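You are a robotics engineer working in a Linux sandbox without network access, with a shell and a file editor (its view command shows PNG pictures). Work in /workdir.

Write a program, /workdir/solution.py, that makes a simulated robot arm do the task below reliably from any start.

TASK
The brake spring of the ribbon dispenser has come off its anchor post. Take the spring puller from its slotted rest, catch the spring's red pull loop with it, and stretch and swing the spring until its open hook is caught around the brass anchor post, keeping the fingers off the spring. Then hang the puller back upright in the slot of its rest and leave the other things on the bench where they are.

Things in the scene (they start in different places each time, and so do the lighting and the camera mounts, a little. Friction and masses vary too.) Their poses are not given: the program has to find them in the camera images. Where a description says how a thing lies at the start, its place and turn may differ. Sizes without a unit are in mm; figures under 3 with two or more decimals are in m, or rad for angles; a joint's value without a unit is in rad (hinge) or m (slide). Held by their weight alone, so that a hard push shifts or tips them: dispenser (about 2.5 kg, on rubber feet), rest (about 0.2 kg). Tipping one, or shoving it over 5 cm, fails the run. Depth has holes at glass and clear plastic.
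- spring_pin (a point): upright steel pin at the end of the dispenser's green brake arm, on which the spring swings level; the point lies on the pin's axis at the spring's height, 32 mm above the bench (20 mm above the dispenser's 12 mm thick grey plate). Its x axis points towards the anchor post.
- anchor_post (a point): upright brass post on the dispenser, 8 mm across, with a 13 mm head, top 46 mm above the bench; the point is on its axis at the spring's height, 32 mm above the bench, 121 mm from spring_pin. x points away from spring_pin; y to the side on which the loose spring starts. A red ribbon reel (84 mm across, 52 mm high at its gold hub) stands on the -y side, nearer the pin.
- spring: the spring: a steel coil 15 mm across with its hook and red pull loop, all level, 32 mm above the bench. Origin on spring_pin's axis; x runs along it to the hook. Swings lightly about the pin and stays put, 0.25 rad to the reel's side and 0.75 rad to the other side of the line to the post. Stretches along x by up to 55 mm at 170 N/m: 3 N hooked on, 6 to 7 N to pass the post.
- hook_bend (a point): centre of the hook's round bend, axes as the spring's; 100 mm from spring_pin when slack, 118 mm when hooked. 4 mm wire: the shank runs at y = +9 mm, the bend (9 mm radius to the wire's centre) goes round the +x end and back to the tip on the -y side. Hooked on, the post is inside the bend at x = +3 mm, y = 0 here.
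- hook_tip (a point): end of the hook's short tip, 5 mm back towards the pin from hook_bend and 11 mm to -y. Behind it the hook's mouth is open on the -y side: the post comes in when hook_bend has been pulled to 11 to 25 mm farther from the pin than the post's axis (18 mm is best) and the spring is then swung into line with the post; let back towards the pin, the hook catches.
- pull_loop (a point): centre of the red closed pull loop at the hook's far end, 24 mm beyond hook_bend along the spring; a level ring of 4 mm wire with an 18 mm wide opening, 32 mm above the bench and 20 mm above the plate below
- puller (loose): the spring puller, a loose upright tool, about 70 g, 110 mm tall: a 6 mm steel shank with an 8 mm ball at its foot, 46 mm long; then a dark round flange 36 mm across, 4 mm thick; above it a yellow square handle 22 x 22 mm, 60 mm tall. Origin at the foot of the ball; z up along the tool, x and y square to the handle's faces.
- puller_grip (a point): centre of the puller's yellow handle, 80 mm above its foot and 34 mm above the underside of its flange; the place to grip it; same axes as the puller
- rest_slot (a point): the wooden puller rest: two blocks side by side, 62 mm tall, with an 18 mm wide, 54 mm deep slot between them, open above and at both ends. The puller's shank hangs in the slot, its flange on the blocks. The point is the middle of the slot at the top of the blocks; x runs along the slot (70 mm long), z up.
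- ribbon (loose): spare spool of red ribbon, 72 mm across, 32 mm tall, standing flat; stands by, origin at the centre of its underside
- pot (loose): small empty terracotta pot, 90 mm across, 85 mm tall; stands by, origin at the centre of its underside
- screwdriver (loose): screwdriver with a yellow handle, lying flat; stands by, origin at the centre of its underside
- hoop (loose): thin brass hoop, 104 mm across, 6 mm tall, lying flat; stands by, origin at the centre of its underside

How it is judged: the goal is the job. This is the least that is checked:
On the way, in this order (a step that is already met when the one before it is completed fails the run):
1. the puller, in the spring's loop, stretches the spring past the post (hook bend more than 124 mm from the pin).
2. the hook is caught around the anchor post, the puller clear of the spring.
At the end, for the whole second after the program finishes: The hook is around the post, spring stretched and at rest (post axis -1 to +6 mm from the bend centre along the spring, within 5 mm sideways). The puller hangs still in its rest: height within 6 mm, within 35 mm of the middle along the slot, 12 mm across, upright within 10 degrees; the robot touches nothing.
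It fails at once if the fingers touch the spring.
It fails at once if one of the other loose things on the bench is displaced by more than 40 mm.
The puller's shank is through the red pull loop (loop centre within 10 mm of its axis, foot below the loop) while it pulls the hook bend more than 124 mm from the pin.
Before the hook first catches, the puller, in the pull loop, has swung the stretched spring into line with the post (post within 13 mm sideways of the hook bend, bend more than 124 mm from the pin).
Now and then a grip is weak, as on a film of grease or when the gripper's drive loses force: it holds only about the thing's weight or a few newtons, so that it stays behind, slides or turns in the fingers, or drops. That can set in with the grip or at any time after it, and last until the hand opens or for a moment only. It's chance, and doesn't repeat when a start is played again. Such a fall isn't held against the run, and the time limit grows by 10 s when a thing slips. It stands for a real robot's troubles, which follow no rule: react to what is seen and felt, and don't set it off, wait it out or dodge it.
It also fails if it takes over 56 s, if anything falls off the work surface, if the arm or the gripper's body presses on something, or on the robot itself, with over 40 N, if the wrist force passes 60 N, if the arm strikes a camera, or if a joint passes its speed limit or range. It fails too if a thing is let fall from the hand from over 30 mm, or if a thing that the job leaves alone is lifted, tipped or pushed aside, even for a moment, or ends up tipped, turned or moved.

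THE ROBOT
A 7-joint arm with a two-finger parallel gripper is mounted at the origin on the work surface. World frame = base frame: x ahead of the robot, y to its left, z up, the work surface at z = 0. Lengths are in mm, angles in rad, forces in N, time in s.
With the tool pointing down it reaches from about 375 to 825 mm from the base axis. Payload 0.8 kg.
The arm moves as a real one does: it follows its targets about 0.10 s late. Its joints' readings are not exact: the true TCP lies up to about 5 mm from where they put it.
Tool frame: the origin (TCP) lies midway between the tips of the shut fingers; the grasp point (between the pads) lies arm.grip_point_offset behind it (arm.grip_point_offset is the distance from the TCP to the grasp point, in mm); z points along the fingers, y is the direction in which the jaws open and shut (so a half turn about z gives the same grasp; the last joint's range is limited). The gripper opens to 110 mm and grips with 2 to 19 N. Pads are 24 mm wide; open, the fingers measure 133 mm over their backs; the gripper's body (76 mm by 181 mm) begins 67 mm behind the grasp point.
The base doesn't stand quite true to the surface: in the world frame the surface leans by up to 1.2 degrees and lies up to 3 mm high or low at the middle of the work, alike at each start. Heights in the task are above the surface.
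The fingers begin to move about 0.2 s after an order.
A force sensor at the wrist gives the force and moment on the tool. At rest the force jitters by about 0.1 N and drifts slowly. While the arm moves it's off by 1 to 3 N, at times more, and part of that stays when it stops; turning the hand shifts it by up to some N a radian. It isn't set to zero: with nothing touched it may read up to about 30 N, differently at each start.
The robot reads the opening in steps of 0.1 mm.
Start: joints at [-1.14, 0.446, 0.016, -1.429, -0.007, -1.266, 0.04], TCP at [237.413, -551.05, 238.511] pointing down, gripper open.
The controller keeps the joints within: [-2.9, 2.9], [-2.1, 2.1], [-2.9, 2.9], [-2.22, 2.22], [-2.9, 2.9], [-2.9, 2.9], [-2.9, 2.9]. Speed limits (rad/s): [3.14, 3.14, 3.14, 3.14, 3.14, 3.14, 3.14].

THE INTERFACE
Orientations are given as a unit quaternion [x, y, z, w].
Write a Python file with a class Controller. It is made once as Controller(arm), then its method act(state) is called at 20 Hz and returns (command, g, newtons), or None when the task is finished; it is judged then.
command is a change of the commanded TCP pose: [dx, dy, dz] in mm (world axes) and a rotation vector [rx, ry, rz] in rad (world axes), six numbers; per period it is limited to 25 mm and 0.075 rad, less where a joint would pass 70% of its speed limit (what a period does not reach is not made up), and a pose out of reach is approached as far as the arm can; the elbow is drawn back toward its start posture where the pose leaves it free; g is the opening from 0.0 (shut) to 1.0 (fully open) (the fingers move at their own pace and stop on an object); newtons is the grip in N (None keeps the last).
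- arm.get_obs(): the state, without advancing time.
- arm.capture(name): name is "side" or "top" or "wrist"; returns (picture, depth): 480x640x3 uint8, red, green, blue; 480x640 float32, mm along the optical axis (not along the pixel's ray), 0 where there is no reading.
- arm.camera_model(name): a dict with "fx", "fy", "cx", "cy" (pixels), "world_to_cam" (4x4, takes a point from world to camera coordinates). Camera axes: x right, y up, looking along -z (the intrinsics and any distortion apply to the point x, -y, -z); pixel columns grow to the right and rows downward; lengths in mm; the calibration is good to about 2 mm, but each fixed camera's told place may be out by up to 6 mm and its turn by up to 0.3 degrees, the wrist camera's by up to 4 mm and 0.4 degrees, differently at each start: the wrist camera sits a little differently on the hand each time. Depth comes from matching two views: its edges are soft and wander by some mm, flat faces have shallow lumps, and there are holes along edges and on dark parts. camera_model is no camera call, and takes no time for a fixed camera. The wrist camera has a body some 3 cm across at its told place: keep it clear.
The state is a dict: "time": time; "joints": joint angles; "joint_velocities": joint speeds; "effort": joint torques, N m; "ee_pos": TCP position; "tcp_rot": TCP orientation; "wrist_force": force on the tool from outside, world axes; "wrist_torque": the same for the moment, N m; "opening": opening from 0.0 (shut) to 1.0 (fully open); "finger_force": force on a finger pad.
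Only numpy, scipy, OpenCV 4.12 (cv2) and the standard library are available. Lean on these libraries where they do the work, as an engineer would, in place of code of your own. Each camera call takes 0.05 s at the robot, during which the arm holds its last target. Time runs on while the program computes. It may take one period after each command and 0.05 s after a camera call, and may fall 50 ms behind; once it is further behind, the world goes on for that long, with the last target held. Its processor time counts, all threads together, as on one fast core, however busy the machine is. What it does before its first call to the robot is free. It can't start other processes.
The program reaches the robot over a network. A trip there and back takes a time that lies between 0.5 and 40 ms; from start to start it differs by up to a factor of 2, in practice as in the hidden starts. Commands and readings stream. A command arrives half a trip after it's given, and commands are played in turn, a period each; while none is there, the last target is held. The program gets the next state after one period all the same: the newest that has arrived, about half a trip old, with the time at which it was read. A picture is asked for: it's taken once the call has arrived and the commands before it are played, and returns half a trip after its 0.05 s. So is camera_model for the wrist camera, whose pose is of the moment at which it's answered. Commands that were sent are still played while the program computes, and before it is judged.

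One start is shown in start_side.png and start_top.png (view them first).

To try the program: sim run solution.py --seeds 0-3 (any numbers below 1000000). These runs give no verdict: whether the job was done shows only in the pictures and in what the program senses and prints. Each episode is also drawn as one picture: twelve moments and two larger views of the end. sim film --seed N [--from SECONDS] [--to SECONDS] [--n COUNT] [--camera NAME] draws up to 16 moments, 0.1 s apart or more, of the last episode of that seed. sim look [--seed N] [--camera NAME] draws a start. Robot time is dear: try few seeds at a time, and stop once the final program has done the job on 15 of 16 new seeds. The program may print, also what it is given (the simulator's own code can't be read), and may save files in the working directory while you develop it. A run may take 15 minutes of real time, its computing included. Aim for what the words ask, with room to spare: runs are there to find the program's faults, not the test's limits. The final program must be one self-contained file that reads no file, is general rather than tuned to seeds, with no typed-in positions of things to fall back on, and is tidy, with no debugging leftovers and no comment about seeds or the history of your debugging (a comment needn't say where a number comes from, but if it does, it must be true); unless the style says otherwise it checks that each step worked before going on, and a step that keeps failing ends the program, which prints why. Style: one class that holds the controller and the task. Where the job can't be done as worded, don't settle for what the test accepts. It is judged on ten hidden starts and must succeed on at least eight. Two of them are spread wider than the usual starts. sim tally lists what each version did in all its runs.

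```bash
cd /workdir; ls -la; sim --help; nproc; python3 -V
```

View /workdir/start_side.png

View /workdir/start_top.png

```text
total 876
drwxr-xr-x  3 agent agent   4096 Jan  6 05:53 .
drwxr-xr-x 23 root  root    4096 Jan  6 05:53 ..
drwxr-xr-x  2 agent agent   4096 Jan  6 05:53 pics
-rw-r--r--  1 agent agent 467951 Jan  1  1970 start_side.png
-rw-r--r--  1 agent agent 410859 Jan  1  1970 start_top.png
usage: sim [-h] {run,look,film,tally} ...

positional arguments:
  {run,look,film,tally}

options:
  -h, --help            show this help message and exit
4
Python 3.13.15
```

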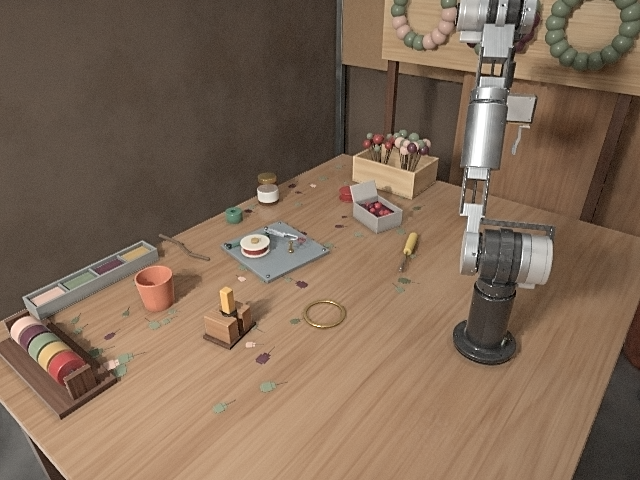

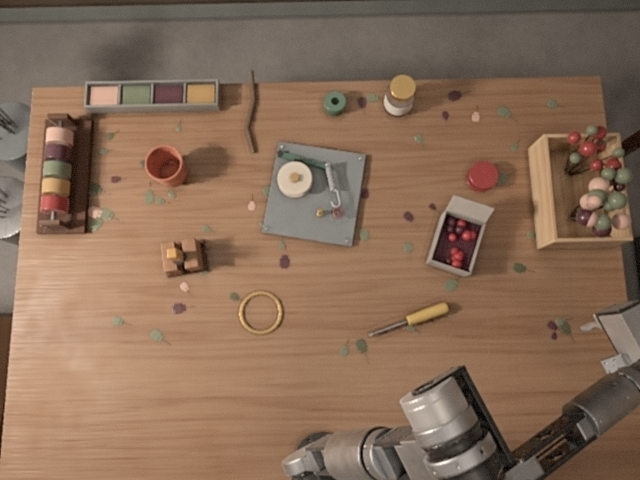

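```bash
cd /workdir; sim run --help; sim look --help; sim film --help; sim tally; for s in 1 2 3 4 5 6; do sim look --seed $s --camera top; done; sim look --seed 1 --camera wrist; ls pics; python3 -c "import matplotlib, PIL"
```

```text
usage: sim run [-h] [--seeds SEEDS] [--film] program

positional arguments:
  program

options:
  -h, --help     show this help message and exit
  --seeds SEEDS
  --film
usage: sim look [-h] [--seed SEED] [--camera CAMERA]

options:
  -h, --help       show this help message and exit
  --seed SEED
  --camera CAMERA
usage: sim film [-h] [--seed SEED] [--from START] [--to STOP] [--n N]
                [--camera CAMERA]

options:
  -h, --help       show this help message and exit
  --seed SEED
  --from START
  --to STOP
  --n N
  --camera CAMERA
no runs yet
picture: /workdir/pics/look_1.png
picture: /workdir/pics/look_2.png
picture: /workdir/pics/look_3.png
picture: /workdir/pics/look_4.png
picture: /workdir/pics/look_5.png
picture: /workdir/pics/look_6.png
picture: /workdir/pics/look_7.png
look_1.png
look_2.png
look_3.png
look_4.png
look_5.png
look_6.png
look_7.png
Traceback (most recent call last):
  File "<string>", line 1, in <module>
    import matplotlib, PIL
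ModuleNotFoundError: No module named 'matplotlib'
```

```bash
cd /workdir; python3 -c "
import cv2,numpy as np
I=[cv2.imread(f'pics/look_{i}.png') for i in range(1,8)]
print([i.shape for i in I])
cv2.imwrite('m.png',np.vstack([np.hstack(I[:3]),np.hstack(I[3:6])]))"
```

View /workdir/m.png

View /workdir/pics/look_7.png

```text
[(480, 640, 3), (480, 640, 3), (480, 640, 3), (480, 640, 3), (480, 640, 3), (480, 640, 3), (480, 640, 3)]
```

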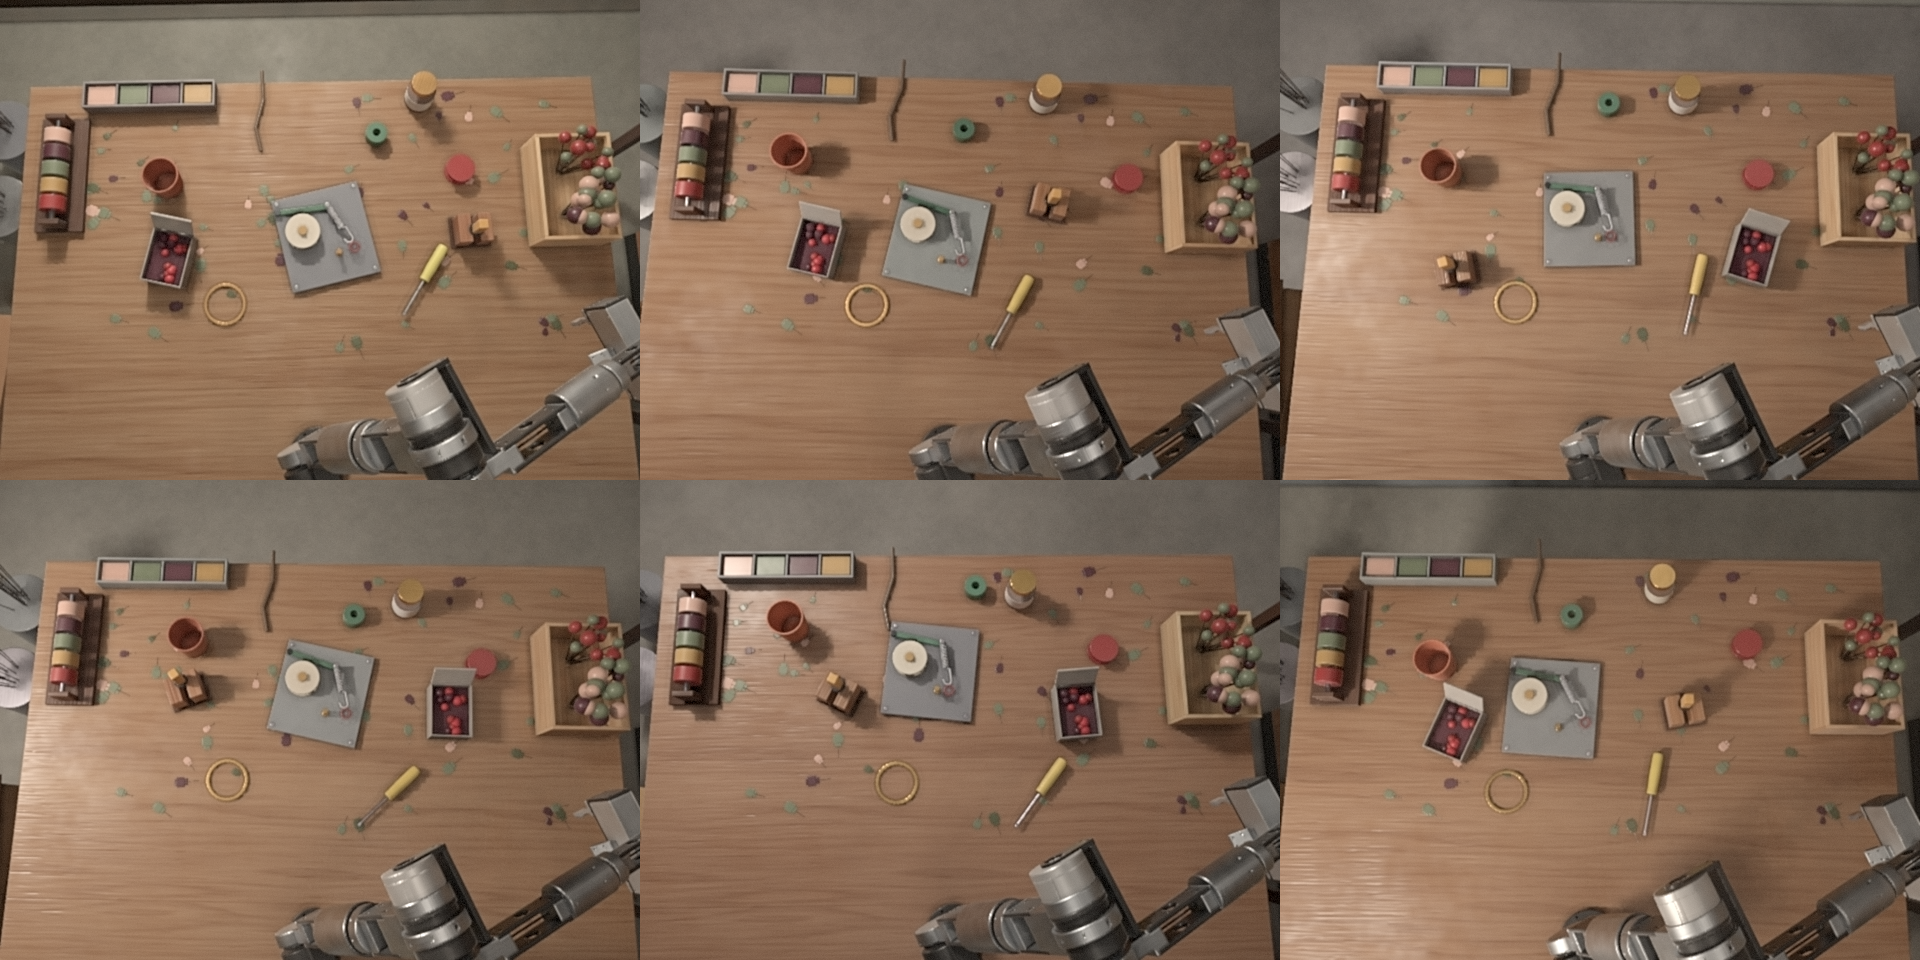

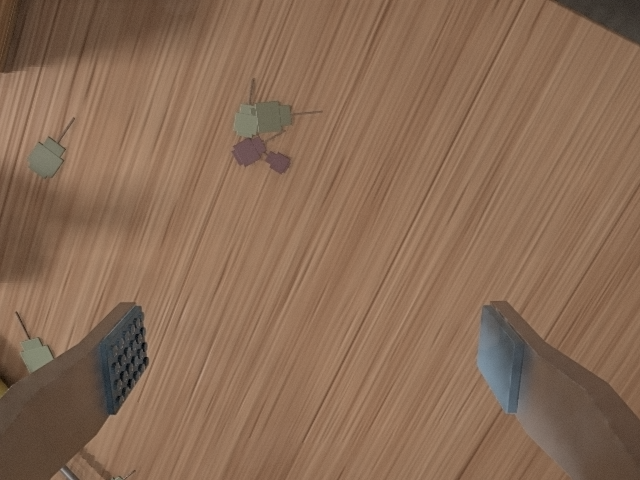

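```bash
cd /workdir; mkdir -p d; cat > dump.py <<'E'
import numpy as np, pickle, time, glob
class Controller:
    def __init__(s, arm):
        s.arm=arm
    def act(s, st):
        a=s.arm
        D={'st':st}
        for n in ['top','side','wrist']:
            D[n]=(a.capture(n),a.camera_model(n))
        k=len(glob.glob('/workdir/d/s*.pkl'))
        pickle.dump(D,open(f'/workdir/d/s{k}_{int(D["top"][0][0].sum())%1000}.pkl','wb'))
        np.set_printoptions(precision=3,suppress=True)
        print(st,a.grip_point_offset,[x for x in dir(a) if x[0]!='_'])
        for n in ['top','side','wrist']: print(n,D[n][1])
        return None
E
sim run dump.py --seeds 0-3; ls d
```

```text
seed 0: ran (1.62 s, 0.07 s of it while the program computed)
  peaks (forces smoothed over 0.04 s; joint_speed as a share of its limit): {'wrist_N': 0.1, 'joint_speed': 0.0}
  printed:
    {'time': 0.0, 'joints': array([-1.14 ,  0.447,  0.016, -1.43 , -0.007, -1.266,  0.04 ]), 'joint_velocities': array([-0.002, -0.001, -0.001,  0.   ,  0.001,  0.002,  0.001]), 'effort': array([ -0.325, -20.989,  -0.639,   8.926,  -0.351,  -0.017,   0.052]), 'ee_pos': array([ 237.358, -550.68 ,  237.769]), 'tcp_rot': array([ 0.835, -0.55 , -0.001, -0.001]), 'wrist_force': array([  9.543,  18.485, -30.972]), 'wrist_torque': array([ 0.577, -0.031,  0.156]), 'finger_force': 0.0, 'opening': 1.000436999271668} 11.5 ['Unreachable', 'camera_model', 'capture', 'get_obs', 'grip_point_offset']
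    top {'fx': 524.9313064243131, 'fy': 524.9313064243131, 'cx': 321.6167164003189, 'cy': 243.77473638734125, 'world_to_cam': array([[   -0.007,    -1.   ,    -0.007,   -21.284],
           [    0.983,    -0.008,     0.181,  -498.319],
           [   -0.181,    -0.006,     0.983, -1205.74 ],
           [    0.   ,     0.   ,     0.   ,     1.   ]])}
    side {'fx': 481.0390501723075, 'fy': 481.0390501723075, 'cx': 321.4524716277371, 'cy': 242.31574133025774, 'world_to_cam': array([[   -0.78 ,    -0.626,    -0.   ,   368.406],
           [    0.315,    -0.393,     0.864,  -232.139],
           [   -0.541,     0.674,     0.503, -1061.829],
           [    0.   ,     0.   ,     0.   ,     1.   ]])}
    wrist {'fx': 497.7215272188381, 'fy': 497.7215272188381, 'cx': 320.29164505005565, 'cy': 240.36398918185702, 'world_to_cam': array([[  -0.919,   -0.395,   -0.001,    1.309],
           [   0.381,   -0.884,   -0.271, -541.955],
           [   0.106,   -0.249,    0.963, -556.036],
           [   0.   ,    0.   ,    0.   ,    1.   ]])}
seed 1: ran (1.64 s, 0.12 s of it while the program computed)
  peaks (forces smoothed over 0.04 s; joint_speed as a share of its limit): {'wrist_N': 0.1, 'joint_speed': 0.0}
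  printed:
    {'time': 0.0, 'joints': array([-1.14 ,  0.447,  0.016, -1.43 , -0.007, -1.266,  0.04 ]), 'joint_velocities': array([-0.001, -0.   ,  0.002,  0.002,  0.001,  0.001,  0.001]), 'effort': array([ -0.318, -20.932,  -0.611,   8.994,  -0.3  ,   0.005,   0.052]), 'ee_pos': array([ 237.359, -550.681,  237.763]), 'tcp_rot': array([ 0.835, -0.55 , -0.001, -0.   ]), 'wrist_force': array([  2.793, -17.52 ,  -7.984]), 'wrist_torque': array([ 0.045, -0.01 ,  0.013]), 'finger_force': 0.0, 'opening': 1.000436999271668} 11.5 ['Unreachable', 'camera_model', 'capture', 'get_obs', 'grip_point_offset']
    top {'fx': 524.9313064243131, 'fy': 524.9313064243131, 'cx': 321.6167164003189, 'cy': 243.77473638734125, 'world_to_cam': array([[   -0.02 ,    -1.   ,    -0.013,     0.442],
           [    0.982,    -0.022,     0.189,  -494.376],
           [   -0.189,    -0.009,     0.982, -1225.605],
           [    0.   ,     0.   ,     0.   ,     1.   ]])}
    side {'fx': 481.0390501723075, 'fy': 481.0390501723075, 'cx': 321.4524716277371, 'cy': 242.31574133025774, 'world_to_cam': array([[   -0.794,    -0.607,    -0.035,   382.916],
           [    0.286,    -0.423,     0.86 ,  -215.24 ],
           [   -0.537,     0.673,     0.51 , -1081.884],
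           [    0.   ,     0.   ,     0.   ,     1.   ]])}
    wrist {'fx': 497.7215272188381, 'fy': 497.7215272188381, 'cx': 320.29164505005565, 'cy': 240.36398918185702, 'world_to_cam': array([[  -0.919,   -0.395,   -0.001,    1.312],
           [   0.381,   -0.884,   -0.271, -541.955],
           [   0.106,   -0.249,    0.963, -556.038],
           [   0.   ,    0.   ,    0.   ,    1.   ]])}
seed 2: ran (1.54 s)
  peaks (forces smoothed over 0.04 s; joint_speed as a share of its limit): {'wrist_N': 0.1, 'joint_speed': 0.0}
  printed:
    {'time': 0.0, 'joints': array([-1.14 ,  0.447,  0.016, -1.43 , -0.007, -1.266,  0.04 ]), 'joint_velocities': array([ 0.001,  0.001,  0.001, -0.001,  0.001,  0.   ,  0.001]), 'effort': array([ -0.326, -20.984,  -0.697,   8.925,  -0.335,  -0.013,  -0.009]), 'ee_pos': array([ 237.365, -550.683,  237.765]), 'tcp_rot': array([ 0.835, -0.55 , -0.001, -0.   ]), 'wrist_force': array([ -0.712,  -6.761, -26.552]), 'wrist_torque': array([ 0.184, -0.386,  0.091]), 'finger_force': 0.0, 'opening': 1.000436999271668} 11.5 ['Unreachable', 'camera_model', 'capture', 'get_obs', 'grip_point_offset']
    top {'fx': 524.9313064243131, 'fy': 524.9313064243131, 'cx': 321.6167164003189, 'cy': 243.77473638734125, 'world_to_cam': array([[    0.014,    -1.   ,     0.018,   -31.78 ],
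           [    0.983,     0.017,     0.185,  -501.018],
           [   -0.185,     0.015,     0.983, -1230.641],
           [    0.   ,     0.   ,     0.   ,     1.   ]])}
    side {'fx': 481.0390501723075, 'fy': 481.0390501723075, 'cx': 321.4524716277371, 'cy': 242.31574133025774, 'world_to_cam': array([[   -0.783,    -0.622,    -0.013,   380.837],
           [    0.31 ,    -0.407,     0.859,  -239.722],
           [   -0.539,     0.669,     0.511, -1096.474],
           [    0.   ,     0.   ,     0.   ,     1.   ]])}
    wrist {'fx': 497.7215272188381, 'fy': 497.7215272188381, 'cx': 320.29164505005565, 'cy': 240.36398918185702, 'world_to_cam': array([[  -0.919,   -0.395,   -0.001,    1.313],
           [   0.381,   -0.884,   -0.271, -541.951],
           [   0.106,   -0.249,    0.963, -556.04 ],
           [   0.   ,    0.   ,    0.   ,    1.   ]])}
seed 3: ran (1.57 s, 0.05 s of it while the program computed)
  peaks (forces smoothed over 0.04 s; joint_speed as a share of its limit): {'wrist_N': 0.1, 'joint_speed': 0.0}
  printed:
    {'time': 0.0, 'joints': array([-1.14 ,  0.447,  0.016, -1.43 , -0.007, -1.266,  0.04 ]), 'joint_velocities': array([ 0.   ,  0.001, -0.   , -0.   , -0.   , -0.001,  0.   ]), 'effort': array([ -0.268, -20.96 ,  -0.667,   8.873,  -0.337,   0.02 ,   0.064]), 'ee_pos': array([ 237.361, -550.681,  237.766]), 'tcp_rot': array([ 0.835, -0.55 , -0.001, -0.001]), 'wrist_force': array([ 8.694, -0.086,  0.713]), 'wrist_torque': array([-0.01 , -0.118,  0.062]), 'finger_force': 0.0, 'opening': 1.000436999271668} 11.5 ['Unreachable', 'camera_model', 'capture', 'get_obs', 'grip_point_offset']
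    top {'fx': 524.9313064243131, 'fy': 524.9313064243131, 'cx': 321.6167164003189, 'cy': 243.77473638734125, 'world_to_cam': array([[    0.023,    -1.   ,    -0.014,    -9.585],
           [    0.987,     0.021,     0.157,  -478.645],
           [   -0.157,    -0.018,     0.987, -1243.892],
           [    0.   ,     0.   ,     0.   ,     1.   ]])}
    side {'fx': 481.0390501723075, 'fy': 481.0390501723075, 'cx': 321.4524716277371, 'cy': 242.31574133025774, 'world_to_cam': array([[   -0.789,    -0.615,    -0.005,   358.508],
           [    0.293,    -0.382,     0.876,  -240.412],
           [   -0.541,     0.69 ,     0.481, -1087.301],
           [    0.   ,     0.   ,     0.   ,     1.   ]])}
    wrist {'fx': 497.7215272188381, 'fy': 497.7215272188381, 'cx': 320.29164505005565, 'cy': 240.36398918185702, 'world_to_cam': array([[  -0.919,   -0.395,   -0.001,    1.31 ],
           [   0.381,   -0.884,   -0.271, -541.955],
           [   0.106,   -0.249,    0.963, -556.037],
           [   0.   ,    0.   ,    0.   ,    1.   ]])}
4 run
s0_842.pkl
s1_288.pkl
s2_354.pkl
s3_394.pkl
```

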